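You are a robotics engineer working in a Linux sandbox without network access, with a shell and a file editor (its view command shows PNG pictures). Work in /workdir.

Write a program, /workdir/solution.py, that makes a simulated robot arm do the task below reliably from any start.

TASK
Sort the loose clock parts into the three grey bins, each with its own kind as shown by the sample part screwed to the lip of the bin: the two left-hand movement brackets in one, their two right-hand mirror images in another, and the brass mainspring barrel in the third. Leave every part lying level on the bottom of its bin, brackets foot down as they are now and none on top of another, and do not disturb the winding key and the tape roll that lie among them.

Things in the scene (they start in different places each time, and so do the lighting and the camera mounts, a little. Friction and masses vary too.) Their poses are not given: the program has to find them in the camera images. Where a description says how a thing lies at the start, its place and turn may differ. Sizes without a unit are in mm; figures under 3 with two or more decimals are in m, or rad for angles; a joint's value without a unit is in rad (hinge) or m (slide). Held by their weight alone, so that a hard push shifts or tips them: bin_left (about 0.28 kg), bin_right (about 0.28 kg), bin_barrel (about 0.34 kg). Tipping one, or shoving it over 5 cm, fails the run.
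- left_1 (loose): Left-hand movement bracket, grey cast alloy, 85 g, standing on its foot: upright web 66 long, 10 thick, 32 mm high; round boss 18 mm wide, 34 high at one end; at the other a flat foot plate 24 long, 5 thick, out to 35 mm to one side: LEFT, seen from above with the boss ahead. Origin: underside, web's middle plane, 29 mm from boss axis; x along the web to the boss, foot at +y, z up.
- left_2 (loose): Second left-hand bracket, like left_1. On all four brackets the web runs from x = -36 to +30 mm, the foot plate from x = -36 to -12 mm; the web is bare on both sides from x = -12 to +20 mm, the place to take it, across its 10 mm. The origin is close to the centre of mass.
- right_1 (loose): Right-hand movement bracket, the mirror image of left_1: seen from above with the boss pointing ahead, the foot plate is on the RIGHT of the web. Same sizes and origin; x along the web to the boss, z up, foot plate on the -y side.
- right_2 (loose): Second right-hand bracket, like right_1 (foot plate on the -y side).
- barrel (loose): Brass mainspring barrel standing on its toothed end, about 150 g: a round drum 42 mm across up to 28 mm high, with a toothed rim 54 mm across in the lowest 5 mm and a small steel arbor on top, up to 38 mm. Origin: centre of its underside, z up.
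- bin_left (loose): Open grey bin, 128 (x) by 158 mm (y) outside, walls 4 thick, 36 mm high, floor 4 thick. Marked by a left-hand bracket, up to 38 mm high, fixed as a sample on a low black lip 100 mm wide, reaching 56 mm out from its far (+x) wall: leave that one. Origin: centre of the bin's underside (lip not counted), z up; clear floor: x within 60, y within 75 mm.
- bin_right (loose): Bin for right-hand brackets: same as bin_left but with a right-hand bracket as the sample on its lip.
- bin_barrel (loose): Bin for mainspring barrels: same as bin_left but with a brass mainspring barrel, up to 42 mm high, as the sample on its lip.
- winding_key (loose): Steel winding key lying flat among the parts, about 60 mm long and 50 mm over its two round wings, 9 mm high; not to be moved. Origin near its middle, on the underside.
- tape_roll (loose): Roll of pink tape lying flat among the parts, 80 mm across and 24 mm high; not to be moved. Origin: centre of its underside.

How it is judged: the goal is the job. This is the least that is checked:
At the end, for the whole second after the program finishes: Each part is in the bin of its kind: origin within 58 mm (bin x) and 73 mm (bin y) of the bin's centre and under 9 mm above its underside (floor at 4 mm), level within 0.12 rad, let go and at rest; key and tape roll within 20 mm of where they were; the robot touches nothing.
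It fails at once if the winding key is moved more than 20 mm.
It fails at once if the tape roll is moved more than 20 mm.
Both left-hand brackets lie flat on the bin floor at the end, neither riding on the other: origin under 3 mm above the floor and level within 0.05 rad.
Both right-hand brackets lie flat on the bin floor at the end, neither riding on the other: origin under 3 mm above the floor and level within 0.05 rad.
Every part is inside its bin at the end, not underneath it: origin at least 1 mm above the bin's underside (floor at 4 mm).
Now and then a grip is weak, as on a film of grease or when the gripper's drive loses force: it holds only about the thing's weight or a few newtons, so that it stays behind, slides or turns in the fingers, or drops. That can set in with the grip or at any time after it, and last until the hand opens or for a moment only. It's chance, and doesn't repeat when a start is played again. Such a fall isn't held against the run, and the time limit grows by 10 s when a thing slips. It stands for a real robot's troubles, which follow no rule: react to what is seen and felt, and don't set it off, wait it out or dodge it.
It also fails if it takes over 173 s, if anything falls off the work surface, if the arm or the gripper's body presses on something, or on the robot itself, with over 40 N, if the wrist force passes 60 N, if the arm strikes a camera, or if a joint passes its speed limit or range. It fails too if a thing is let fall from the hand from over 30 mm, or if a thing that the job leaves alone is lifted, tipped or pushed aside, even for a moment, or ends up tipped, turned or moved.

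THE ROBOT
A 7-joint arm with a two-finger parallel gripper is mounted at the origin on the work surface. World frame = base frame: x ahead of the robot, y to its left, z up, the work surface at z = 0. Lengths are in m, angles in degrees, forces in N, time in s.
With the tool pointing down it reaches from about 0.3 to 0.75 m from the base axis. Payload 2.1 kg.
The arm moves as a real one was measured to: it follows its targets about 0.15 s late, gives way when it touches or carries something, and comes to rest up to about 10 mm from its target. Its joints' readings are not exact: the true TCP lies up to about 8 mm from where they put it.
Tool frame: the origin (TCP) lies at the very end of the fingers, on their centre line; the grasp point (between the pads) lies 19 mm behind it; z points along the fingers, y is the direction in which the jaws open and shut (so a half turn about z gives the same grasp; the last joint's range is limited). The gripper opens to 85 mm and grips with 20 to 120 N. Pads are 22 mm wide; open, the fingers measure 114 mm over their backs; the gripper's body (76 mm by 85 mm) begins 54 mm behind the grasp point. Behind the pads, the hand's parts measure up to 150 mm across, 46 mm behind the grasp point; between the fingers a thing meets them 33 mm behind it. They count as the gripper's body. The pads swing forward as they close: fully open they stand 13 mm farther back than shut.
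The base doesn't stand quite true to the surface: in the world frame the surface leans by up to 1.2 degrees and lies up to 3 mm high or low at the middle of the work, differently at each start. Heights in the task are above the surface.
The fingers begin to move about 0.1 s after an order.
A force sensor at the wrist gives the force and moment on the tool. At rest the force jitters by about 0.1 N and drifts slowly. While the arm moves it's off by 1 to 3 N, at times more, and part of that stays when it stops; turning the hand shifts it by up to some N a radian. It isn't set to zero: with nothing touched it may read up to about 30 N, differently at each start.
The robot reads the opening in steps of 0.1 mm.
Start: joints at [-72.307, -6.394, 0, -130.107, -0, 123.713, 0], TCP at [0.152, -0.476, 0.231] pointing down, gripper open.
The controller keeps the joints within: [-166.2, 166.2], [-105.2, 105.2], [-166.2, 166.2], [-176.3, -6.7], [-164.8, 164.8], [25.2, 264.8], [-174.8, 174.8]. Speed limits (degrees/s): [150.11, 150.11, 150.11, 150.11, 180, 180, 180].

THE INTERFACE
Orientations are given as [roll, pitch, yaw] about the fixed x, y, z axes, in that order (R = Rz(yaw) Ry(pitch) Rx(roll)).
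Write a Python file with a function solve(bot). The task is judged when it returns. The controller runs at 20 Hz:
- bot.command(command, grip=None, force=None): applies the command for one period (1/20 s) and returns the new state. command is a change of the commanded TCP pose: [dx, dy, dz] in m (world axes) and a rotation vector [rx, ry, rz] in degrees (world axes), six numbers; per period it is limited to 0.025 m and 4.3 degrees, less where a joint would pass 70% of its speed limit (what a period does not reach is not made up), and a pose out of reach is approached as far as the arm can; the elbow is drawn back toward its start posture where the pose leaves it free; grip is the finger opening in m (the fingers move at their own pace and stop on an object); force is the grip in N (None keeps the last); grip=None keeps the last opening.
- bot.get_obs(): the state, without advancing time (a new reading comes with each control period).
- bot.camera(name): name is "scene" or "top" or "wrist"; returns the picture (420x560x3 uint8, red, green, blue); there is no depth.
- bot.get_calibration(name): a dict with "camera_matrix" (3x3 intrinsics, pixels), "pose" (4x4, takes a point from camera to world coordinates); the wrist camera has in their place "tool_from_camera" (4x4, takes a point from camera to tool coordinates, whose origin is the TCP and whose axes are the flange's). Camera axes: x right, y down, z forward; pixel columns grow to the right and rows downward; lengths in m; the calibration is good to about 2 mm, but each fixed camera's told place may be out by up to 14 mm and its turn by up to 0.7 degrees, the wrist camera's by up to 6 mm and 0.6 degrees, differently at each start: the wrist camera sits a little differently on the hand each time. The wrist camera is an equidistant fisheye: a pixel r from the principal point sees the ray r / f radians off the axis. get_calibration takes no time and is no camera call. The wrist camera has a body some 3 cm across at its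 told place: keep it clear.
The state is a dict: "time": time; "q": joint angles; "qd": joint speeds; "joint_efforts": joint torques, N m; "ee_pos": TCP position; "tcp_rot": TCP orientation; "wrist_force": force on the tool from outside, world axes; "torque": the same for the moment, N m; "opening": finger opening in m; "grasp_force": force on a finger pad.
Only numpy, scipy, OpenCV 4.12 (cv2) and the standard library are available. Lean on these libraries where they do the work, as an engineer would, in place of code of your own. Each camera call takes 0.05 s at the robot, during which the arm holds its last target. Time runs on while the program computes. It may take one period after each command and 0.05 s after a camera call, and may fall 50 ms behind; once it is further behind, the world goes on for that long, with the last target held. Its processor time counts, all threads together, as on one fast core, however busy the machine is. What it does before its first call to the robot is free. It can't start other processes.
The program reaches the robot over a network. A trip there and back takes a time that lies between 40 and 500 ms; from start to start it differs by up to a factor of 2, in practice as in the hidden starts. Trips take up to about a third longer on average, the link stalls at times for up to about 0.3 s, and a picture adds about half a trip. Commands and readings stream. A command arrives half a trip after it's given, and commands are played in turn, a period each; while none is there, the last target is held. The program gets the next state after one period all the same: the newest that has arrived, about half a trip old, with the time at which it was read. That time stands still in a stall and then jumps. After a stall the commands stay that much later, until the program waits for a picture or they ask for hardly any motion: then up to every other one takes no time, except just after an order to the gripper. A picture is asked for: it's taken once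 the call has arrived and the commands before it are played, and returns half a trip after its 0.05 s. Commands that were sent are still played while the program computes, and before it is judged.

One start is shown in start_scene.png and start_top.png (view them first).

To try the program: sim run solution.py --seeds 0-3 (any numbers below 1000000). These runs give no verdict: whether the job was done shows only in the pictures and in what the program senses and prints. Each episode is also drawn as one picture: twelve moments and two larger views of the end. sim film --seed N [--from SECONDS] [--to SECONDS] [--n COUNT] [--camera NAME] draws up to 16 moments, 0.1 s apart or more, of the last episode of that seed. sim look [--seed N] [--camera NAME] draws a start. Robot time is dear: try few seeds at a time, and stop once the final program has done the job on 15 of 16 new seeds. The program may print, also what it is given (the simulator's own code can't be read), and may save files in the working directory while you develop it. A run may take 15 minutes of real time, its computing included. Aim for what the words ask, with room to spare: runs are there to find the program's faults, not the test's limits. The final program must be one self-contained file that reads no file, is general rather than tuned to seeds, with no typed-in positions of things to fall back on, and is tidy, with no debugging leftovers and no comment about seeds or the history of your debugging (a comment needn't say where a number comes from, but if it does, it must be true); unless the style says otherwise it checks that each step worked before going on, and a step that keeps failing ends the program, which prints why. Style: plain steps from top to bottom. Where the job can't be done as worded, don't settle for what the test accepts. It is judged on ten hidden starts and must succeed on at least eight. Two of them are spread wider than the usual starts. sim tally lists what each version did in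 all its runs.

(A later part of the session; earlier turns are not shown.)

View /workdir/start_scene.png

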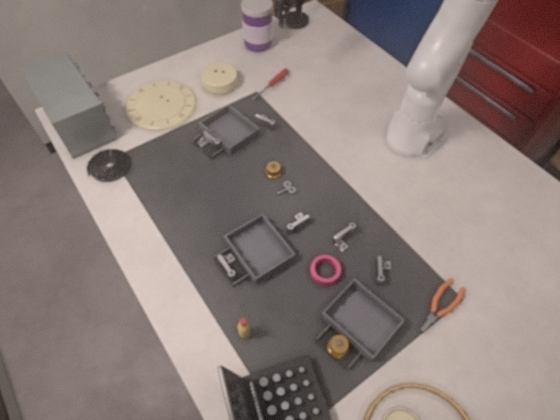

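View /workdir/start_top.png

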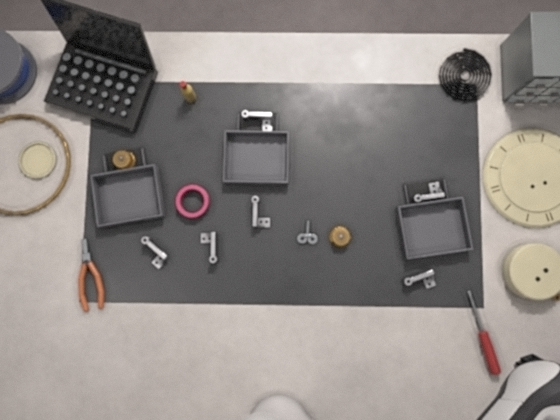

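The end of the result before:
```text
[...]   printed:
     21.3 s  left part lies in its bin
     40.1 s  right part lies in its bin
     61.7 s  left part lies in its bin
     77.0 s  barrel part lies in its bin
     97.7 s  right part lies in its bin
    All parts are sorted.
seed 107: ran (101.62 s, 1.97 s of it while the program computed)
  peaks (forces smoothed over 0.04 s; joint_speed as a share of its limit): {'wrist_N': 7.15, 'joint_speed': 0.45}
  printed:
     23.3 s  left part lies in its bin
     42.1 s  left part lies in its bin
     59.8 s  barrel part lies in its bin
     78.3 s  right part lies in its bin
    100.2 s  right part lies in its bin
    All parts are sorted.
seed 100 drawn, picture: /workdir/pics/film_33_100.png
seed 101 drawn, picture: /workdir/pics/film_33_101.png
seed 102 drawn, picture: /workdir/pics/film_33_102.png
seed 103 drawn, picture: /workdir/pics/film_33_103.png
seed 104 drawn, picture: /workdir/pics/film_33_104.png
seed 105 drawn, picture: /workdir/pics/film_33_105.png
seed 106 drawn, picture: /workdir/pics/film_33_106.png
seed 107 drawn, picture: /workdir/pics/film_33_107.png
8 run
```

```bash
cd /workdir; sim run solution.py --seeds 108-115 | tee final2.txt | grep -v "lies in its"; python3 - <<'E'
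import cv2,numpy as np,re
fs=[re.search(r'picture: (\S+)',l).group(1) for f in ('final1.txt','final2.txt') for l in open(f) if 'picture:' in l]
o=[cv2.resize(cv2.imread(f)[675:],None,fx=.8,fy=.8,interpolation=cv2.INTER_AREA) for f in fs]
for n,k in (('a',0),('b',8)): cv2.imwrite('end_%s.png'%n,np.vstack([np.hstack(o[i:i+2]) for i in range(k,k+8,2)]))
E
```

View /workdir/end_a.png

View /workdir/end_b.png

```text
seed 108: ran (104.68 s, 2.58 s of it while the program computed)
  peaks (forces smoothed over 0.04 s; joint_speed as a share of its limit): {'wrist_N': 8.37, 'joint_speed': 0.45}
  printed:
    All parts are sorted.
seed 109: ran (97.0 s, 2.07 s of it while the program computed)
  peaks (forces smoothed over 0.04 s; joint_speed as a share of its limit): {'wrist_N': 8.48, 'joint_speed': 0.45}
  printed:
    All parts are sorted.
seed 110: ran (96.37 s, 2.04 s of it while the program computed)
  peaks (forces smoothed over 0.04 s; joint_speed as a share of its limit): {'wrist_N': 8.96, 'joint_speed': 0.39}
  printed:
    All parts are sorted.
seed 111: ran (98.16 s, 1.78 s of it while the program computed)
  peaks (forces smoothed over 0.04 s; joint_speed as a share of its limit): {'wrist_N': 7.17, 'joint_speed': 0.51}
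  printed:
    All parts are sorted.
seed 112: ran (96.63 s, 1.93 s of it while the program computed)
  peaks (forces smoothed over 0.04 s; joint_speed as a share of its limit): {'wrist_N': 8.01, 'joint_speed': 0.53}
  printed:
    All parts are sorted.
seed 113: ran (103.82 s, 2.44 s of it while the program computed)
  peaks (forces smoothed over 0.04 s; joint_speed as a share of its limit): {'wrist_N': 7.04, 'joint_speed': 0.51}
  printed:
    All parts are sorted.
seed 114: ran (139.62 s, 3.94 s of it while the program computed)
  peaks (forces smoothed over 0.04 s; joint_speed as a share of its limit): {'wrist_N': 6.66, 'joint_speed': 0.45}
  printed:
     19.2 s  the grip has gone weak; looking again
    113.7 s  the part slipped out of the fingers; looking again
    All parts are sorted.
seed 115: ran (110.91 s, 1.87 s of it while the program computed)
  peaks (forces smoothed over 0.04 s; joint_speed as a share of its limit): {'wrist_N': 7.18, 'joint_speed': 0.57}
  printed:
    All parts are sorted.
seed 108 drawn, picture: /workdir/pics/film_41_108.png
seed 109 drawn, picture: /workdir/pics/film_41_109.png
seed 110 drawn, picture: /workdir/pics/film_41_110.png
seed 111 drawn, picture: /workdir/pics/film_41_111.png
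seed 112 drawn, picture: /workdir/pics/film_41_112.png
seed 113 drawn, picture: /workdir/pics/film_41_113.png
seed 114 drawn, picture: /workdir/pics/film_41_114.png
seed 115 drawn, picture: /workdir/pics/film_41_115.png
8 run
```

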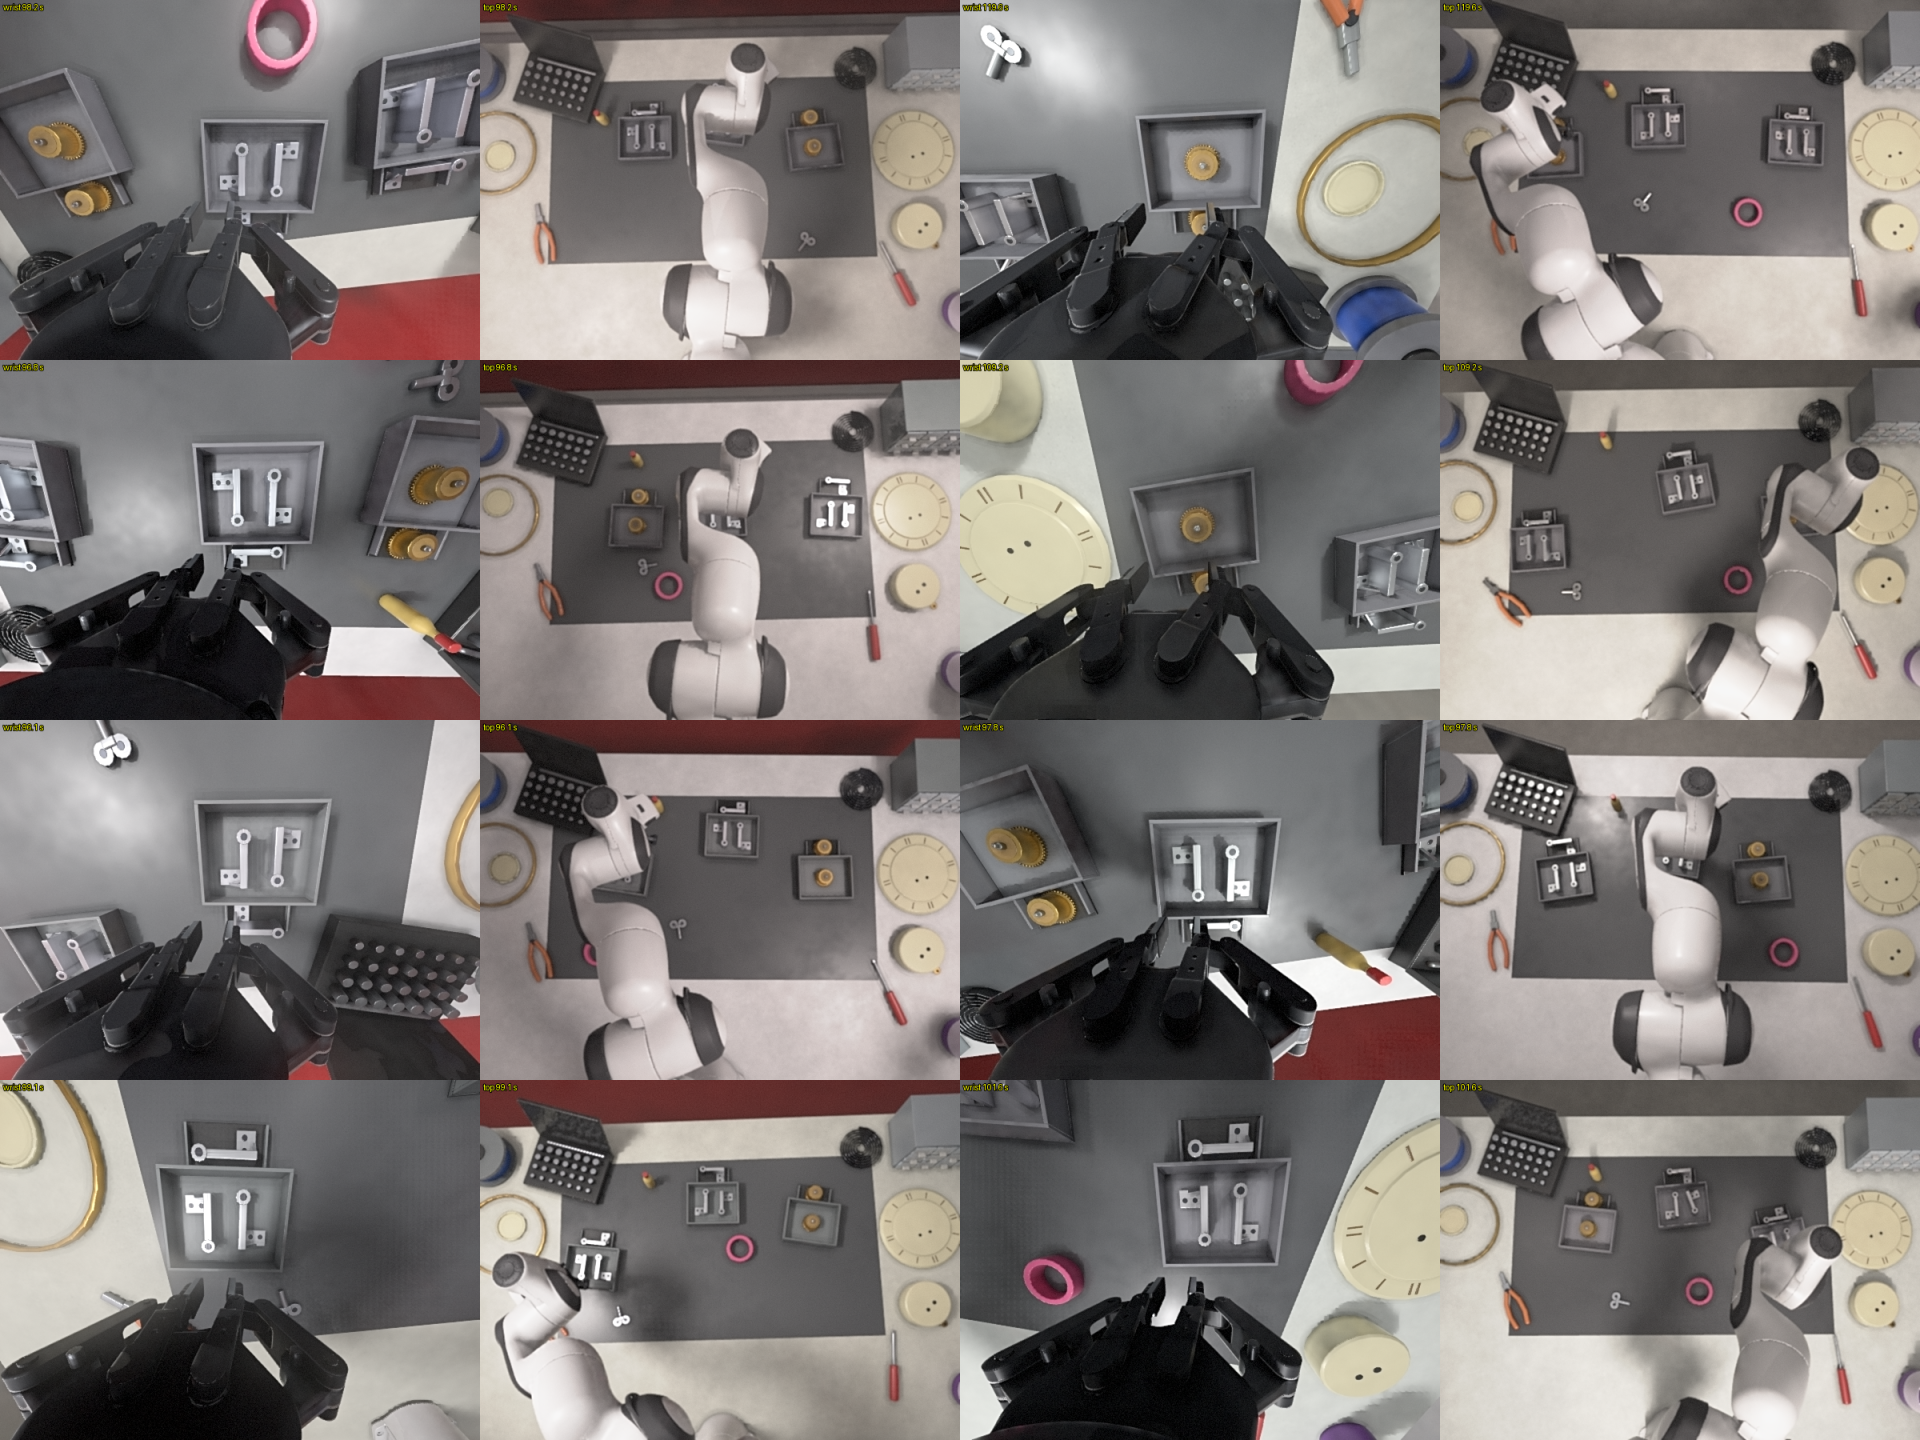

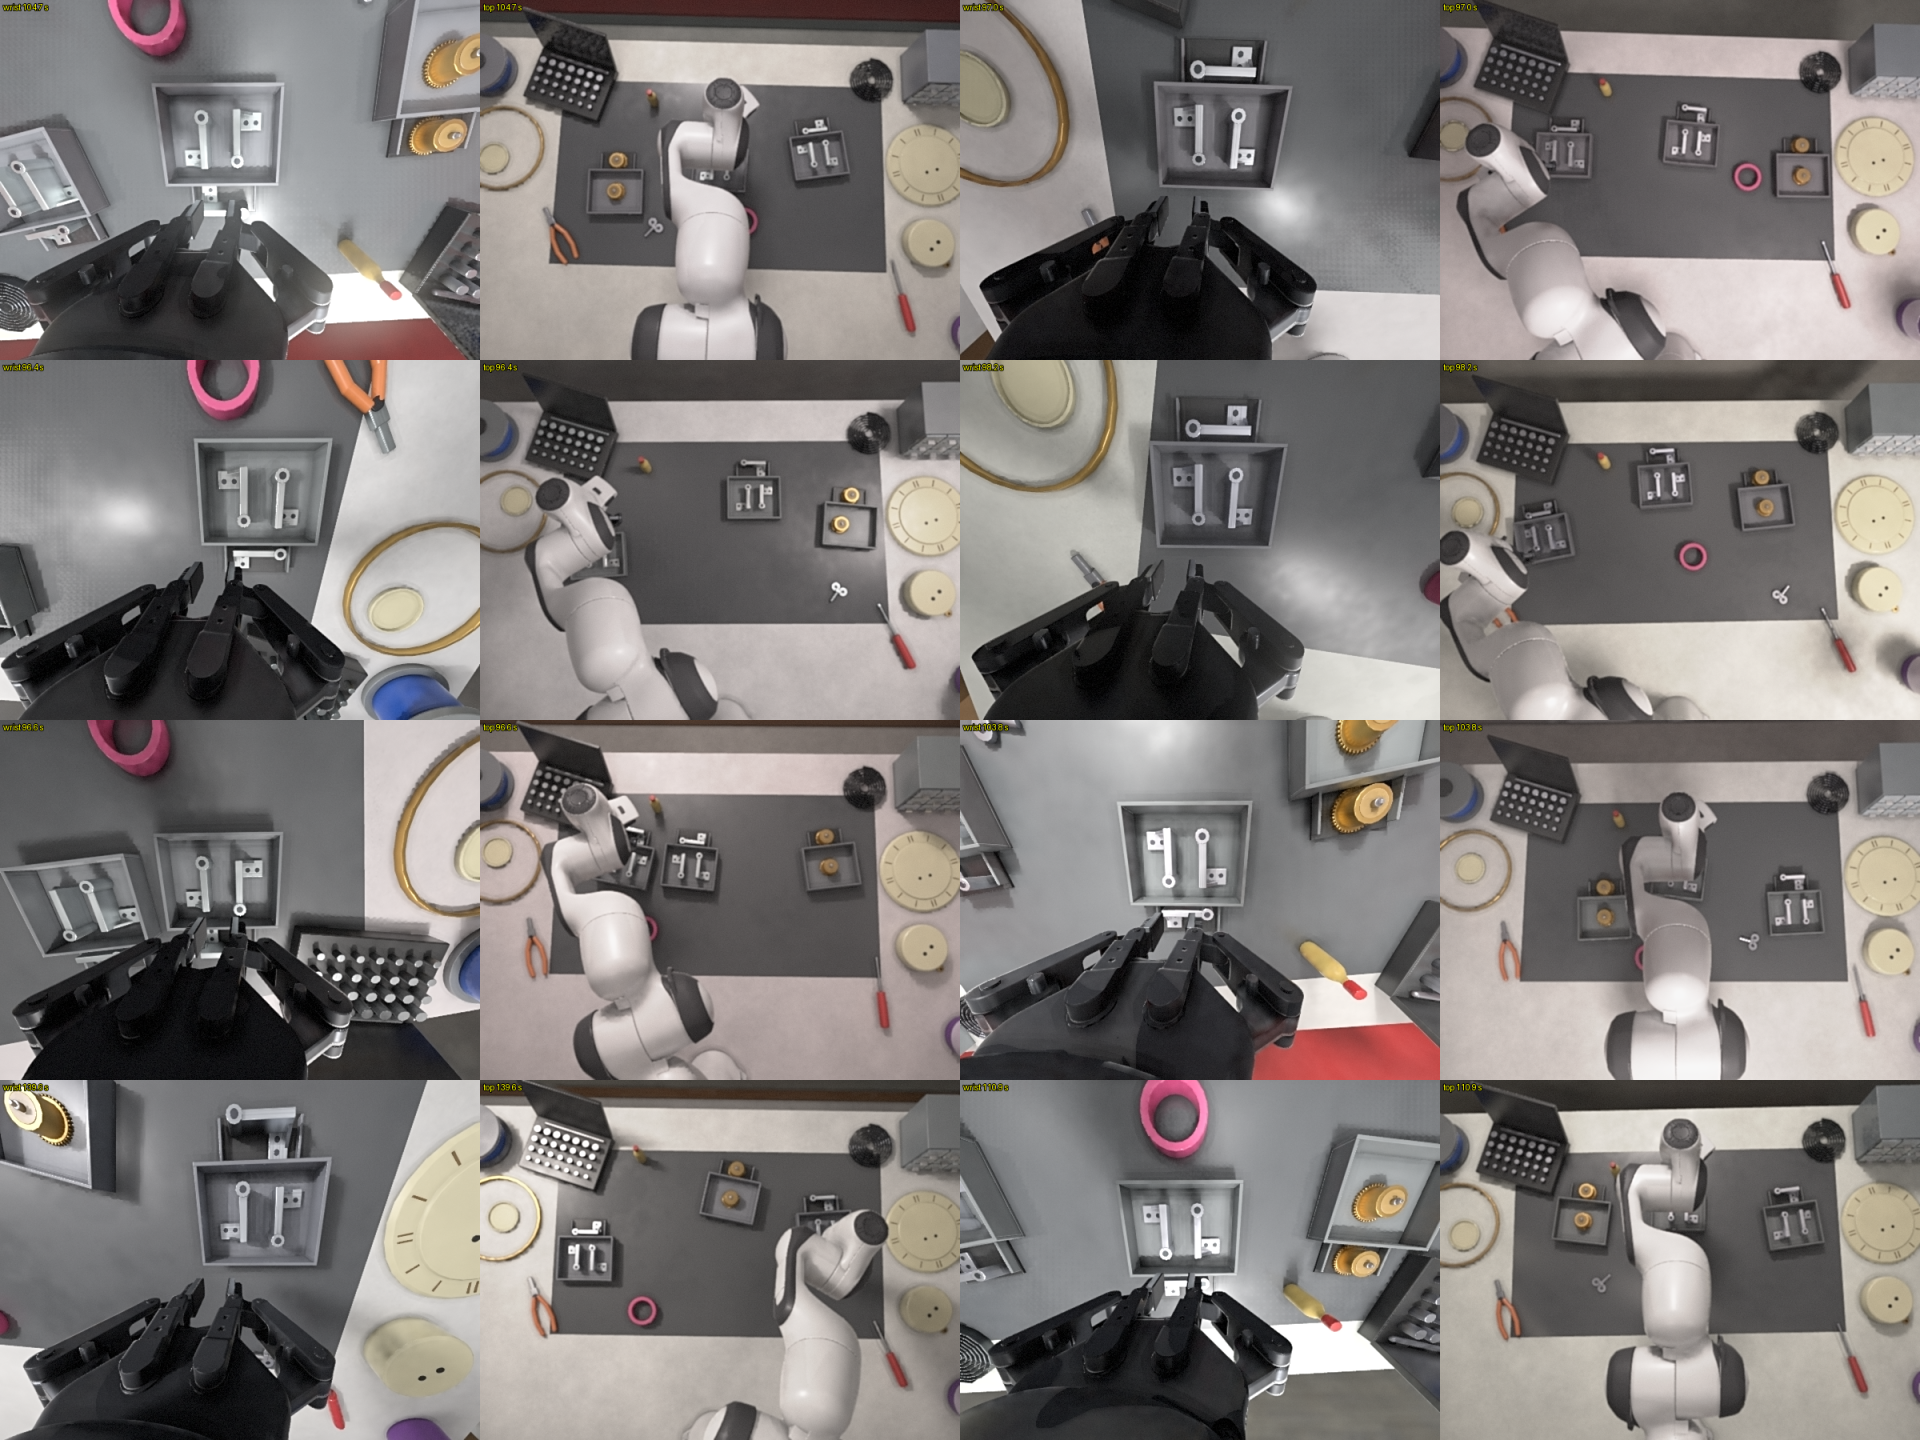

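```bash
cd /workdir; grep -A9 "seed 110: ran" final2.txt; sim film --seed 101 --from 72.3 --to 74 --n 4 --camera wrist; sim film --seed 114 --from 112.5 --to 114.2 --n 4 --camera wrist; for s in $(seq 100 115); do sim look --seed $s --camera top; done > looks.txt; python3 - <<'E'
import cv2,numpy as np,re
fs=[re.search(r'picture: (\S+)',l).group(1) for f in ('final1.txt','final2.txt') for l in open(f) if 'picture:' in l]
ls=[l.split()[1] for l in open('looks.txt')]
o=[]
for f,l in zip(fs,ls):
    e=cv2.resize(cv2.imread(f)[675:,600:],(560,420),interpolation=cv2.INTER_AREA); s=cv2.imread(l)
    a,b=e.mean(2),s.mean(2); b*=np.median(a[150:300,120:450])/np.median(b[150:300,120:450])
    o.append(np.clip(np.dstack([a,a,b]),0,255).astype(np.uint8)[70:350,40:520])
cv2.imwrite('m.png',np.vstack([np.hstack(o[i:i+4]) for i in range(0,16,4)]))
E
sim tally
```

View /workdir/m.png

```text
seed 110: ran (96.37 s, 2.04 s of it while the program computed)
  peaks (forces smoothed over 0.04 s; joint_speed as a share of its limit): {'wrist_N': 8.96, 'joint_speed': 0.39}
  printed:
     19.4 s  barrel part lies in its bin
     37.7 s  left part lies in its bin
     58.1 s  right part lies in its bin
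     76.8 s  left part lies in its bin
     94.9 s  right part lies in its bin
    All parts are sorted.
seed 111: ran (98.16 s, 1.78 s of it while the program computed)
picture: /workdir/pics/part_2_101.png
picture: /workdir/pics/part_3_114.png
version 1, probe.py: 1 runs, on seeds 0; peak wrist force 0 N, highest fall 0 mm, largest shift of a thing to be left alone 0 mm
version 2, probe2.py: 1 runs, on seeds 0; peak wrist force 4 N, highest fall 0 mm, largest shift of a thing to be left alone 0 mm
version 3, probe3.py: 6 runs, on seeds 0-5; peak wrist force 1 N, highest fall 0 mm, largest shift of a thing to be left alone 0 mm
version 4, dev.py: 2 runs, on seeds 0-1; peak wrist force 15 N, highest fall 0 mm, largest shift of a thing to be left alone 0 mm
version 5, dev.py: 4 runs, on seeds 1-4; peak wrist force 17 N, highest fall 0 mm, largest shift of a thing to be left alone 0 mm
version 6, dev.py: 8 runs, on seeds 5-12; peak wrist force 10 N, highest fall 0 mm, largest shift of a thing to be left alone 0 mm
version 7, devdrop.py: 3 runs, on seeds 13-15; peak wrist force 9 N, highest fall 51 mm, largest shift of a thing to be left alone 0 mm
version 8, solution.py as it stands: 16 runs, on seeds 100-115; peak wrist force 9 N, highest fall 1 mm, largest shift of a thing to be left alone 0 mm
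```

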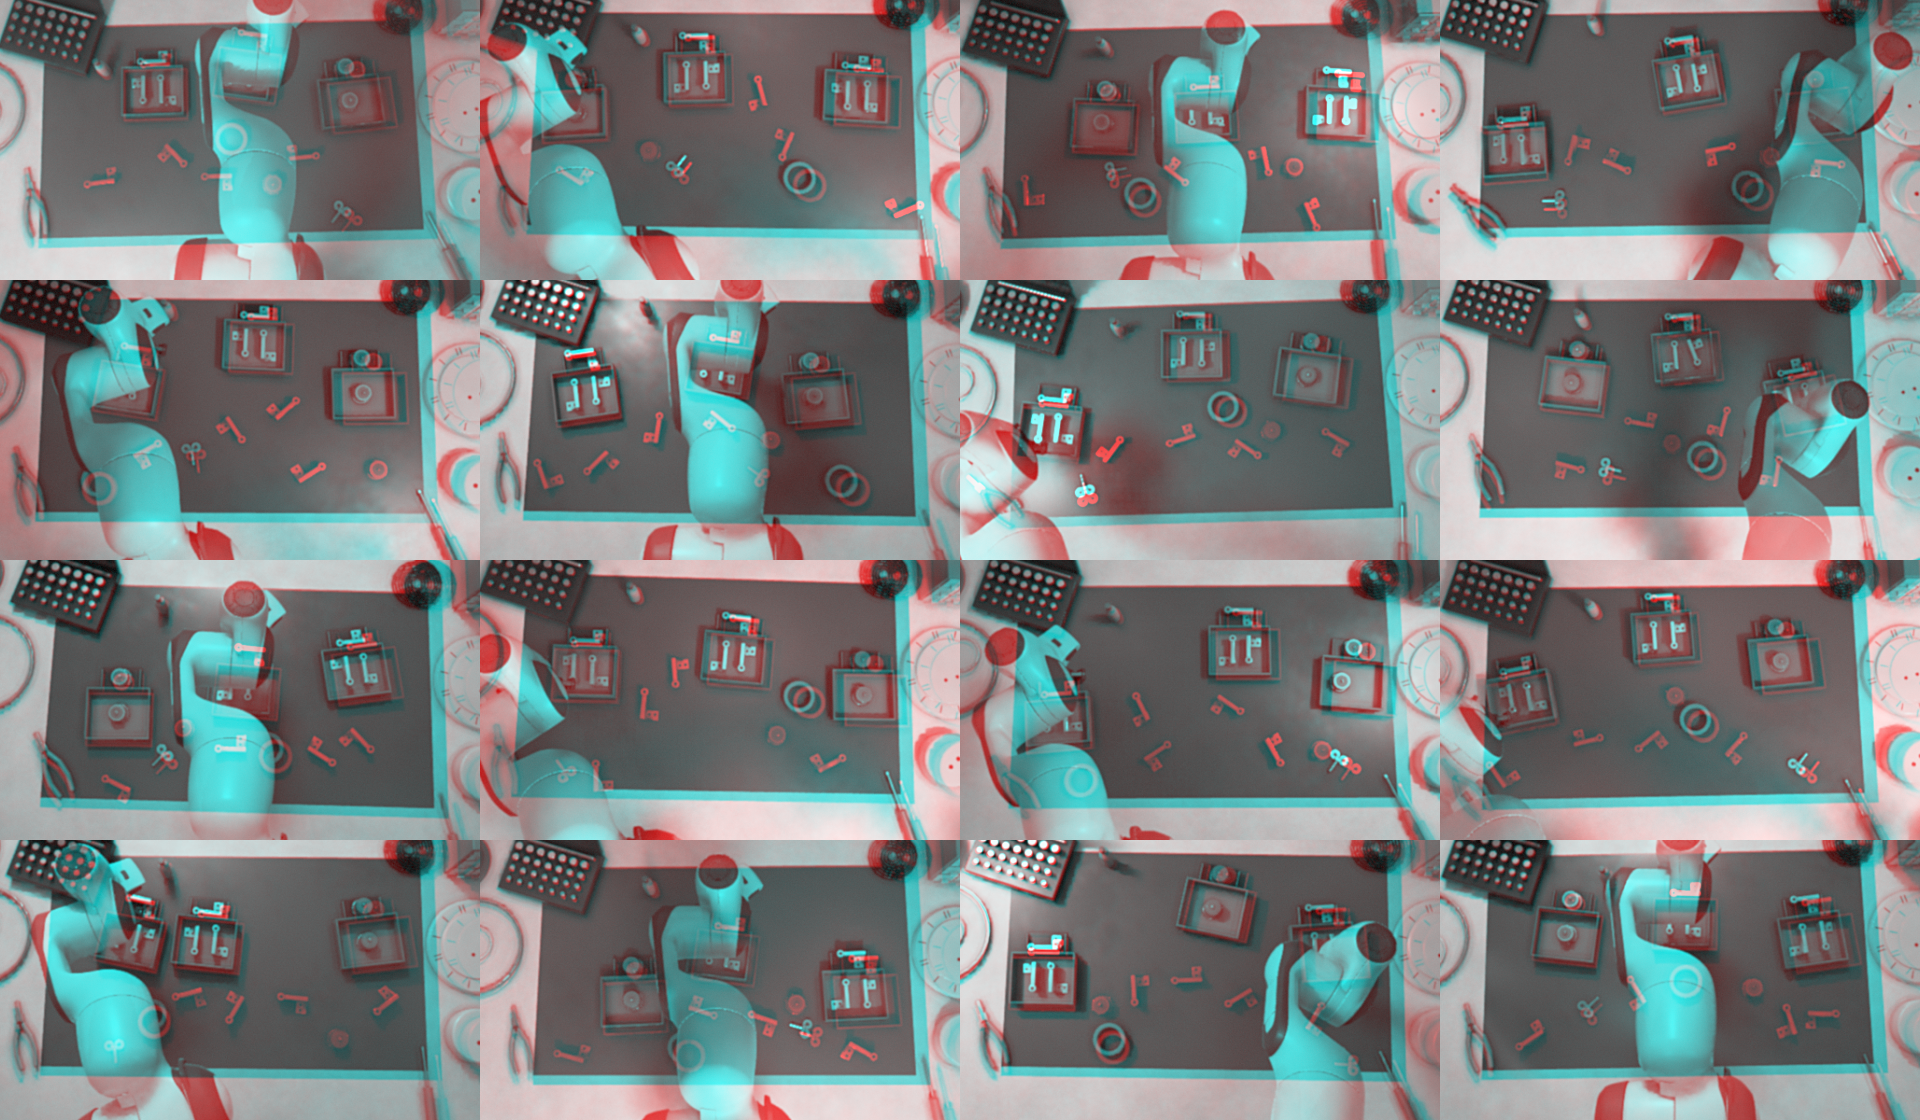

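```bash
cd /workdir; f=$(sim film --seed 110 --from 11 --to 19.5 --n 12 --camera wrist | awk '{print $2}'); python3 -c "
import cv2,numpy as np
o=[cv2.imread(f) for f in ('$f','pics/part_2_101.png','pics/part_3_114.png')]
cv2.imwrite('m.png',np.vstack([cv2.resize(a,(1600,a.shape[0]*1600//a.shape[1])) if i==0 else cv2.resize(a,(1600,a.shape[0]*1600//a.shape[1])) for i,a in enumerate(o)]))"
```

View /workdir/m.png

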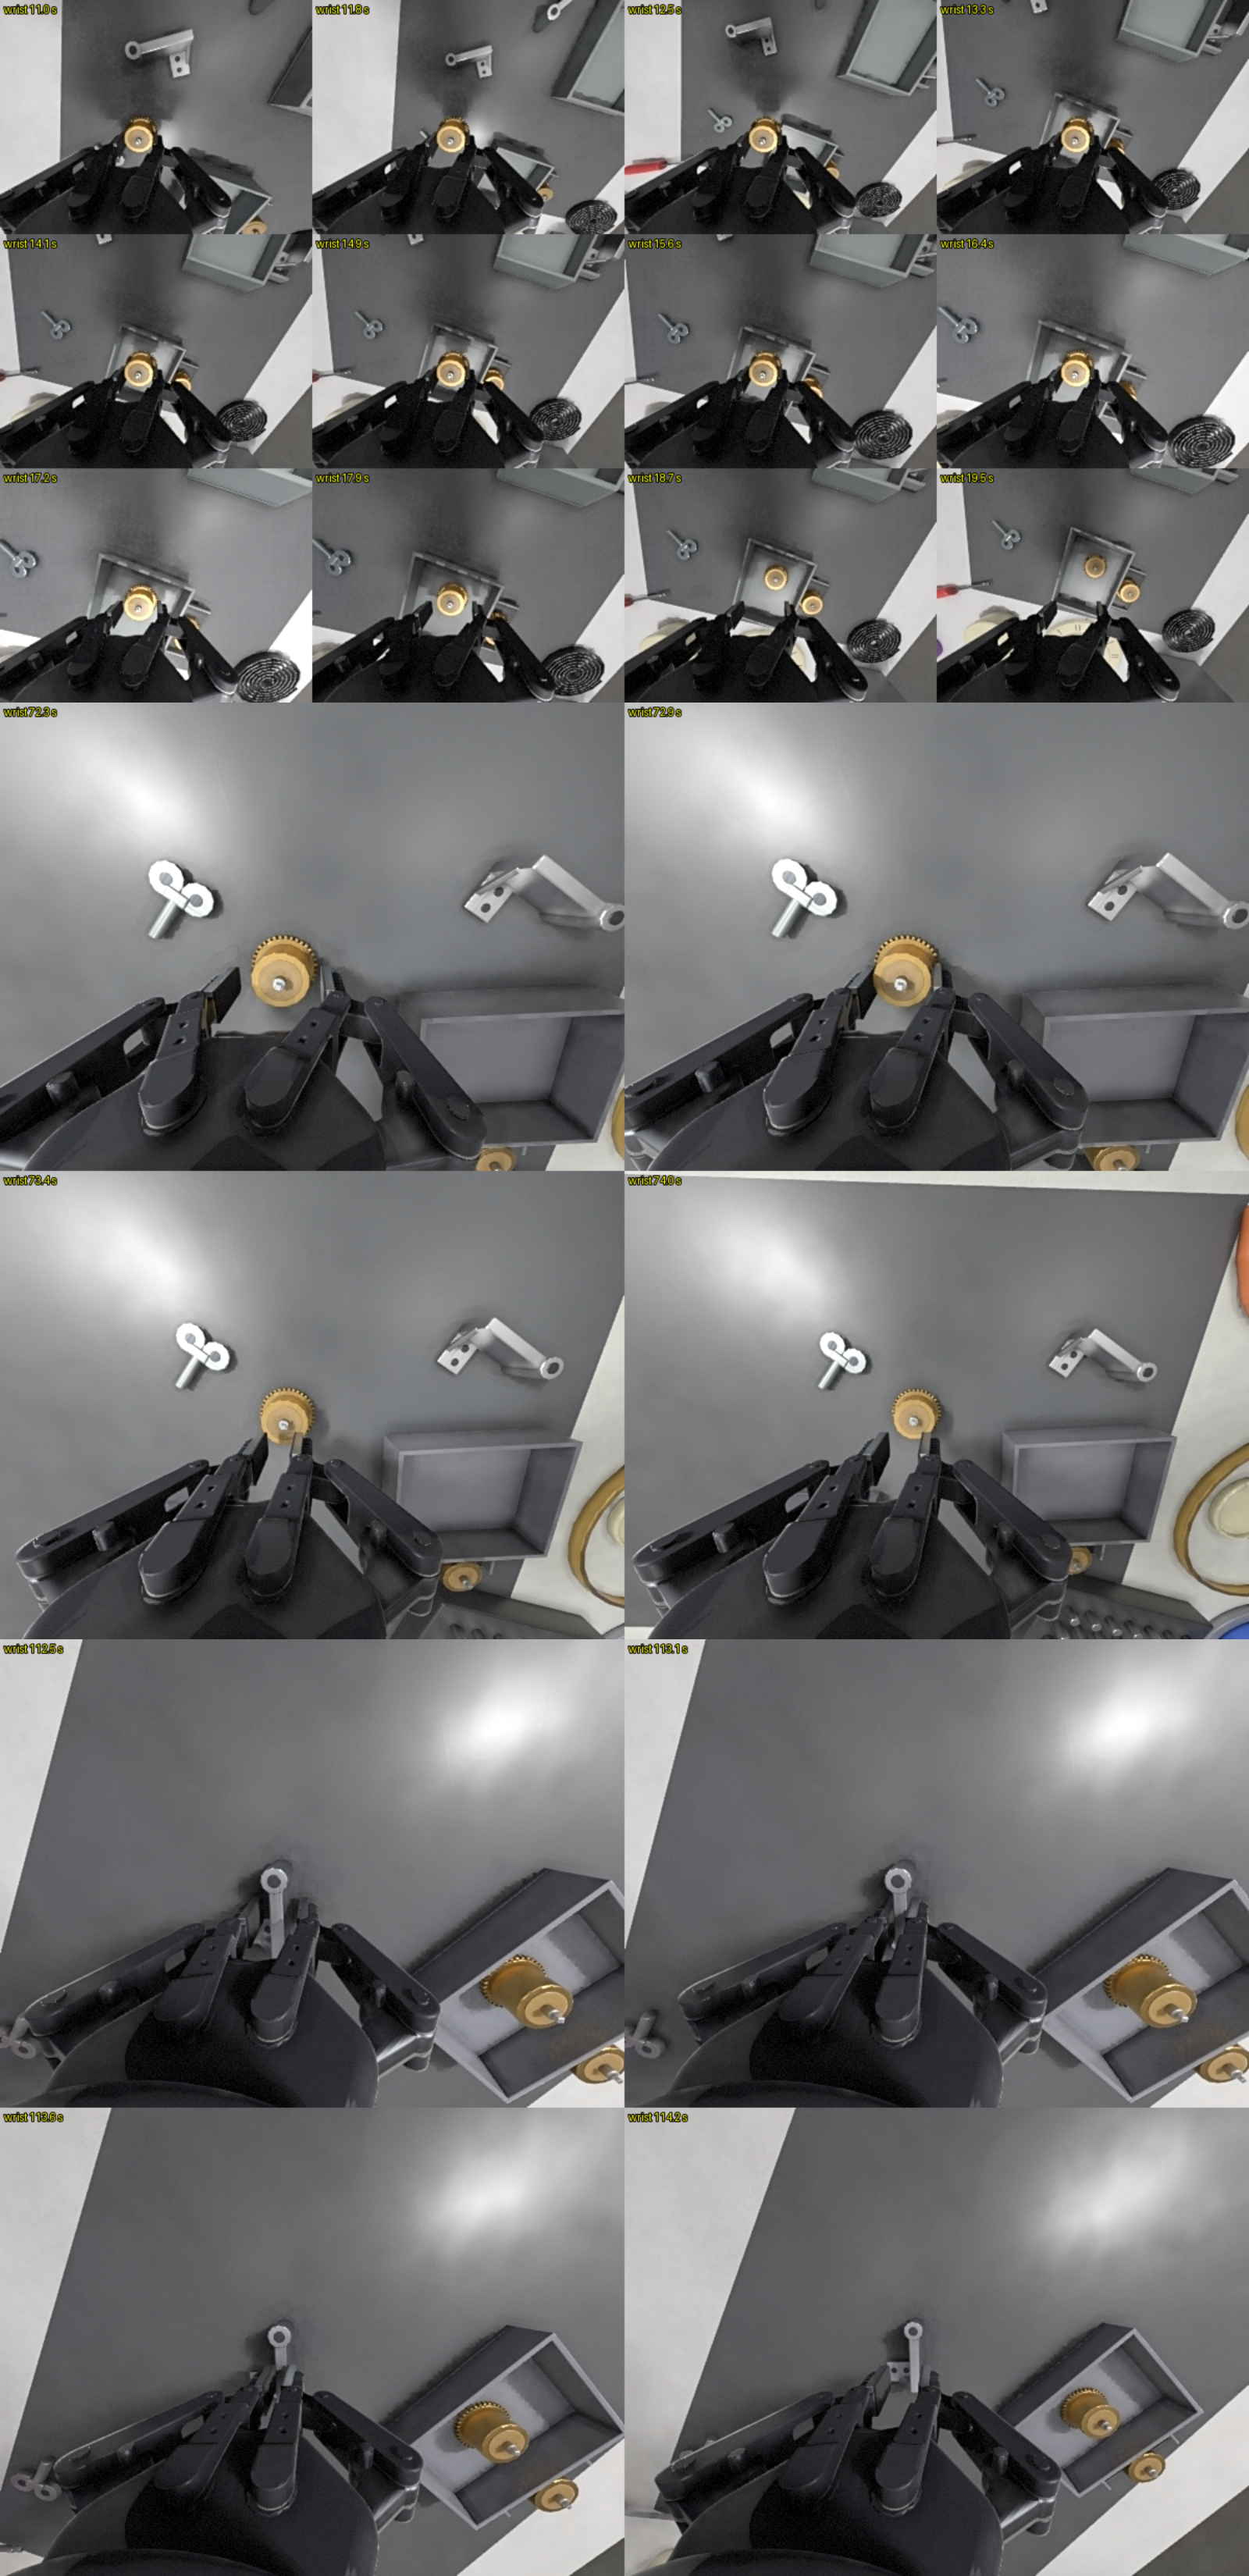

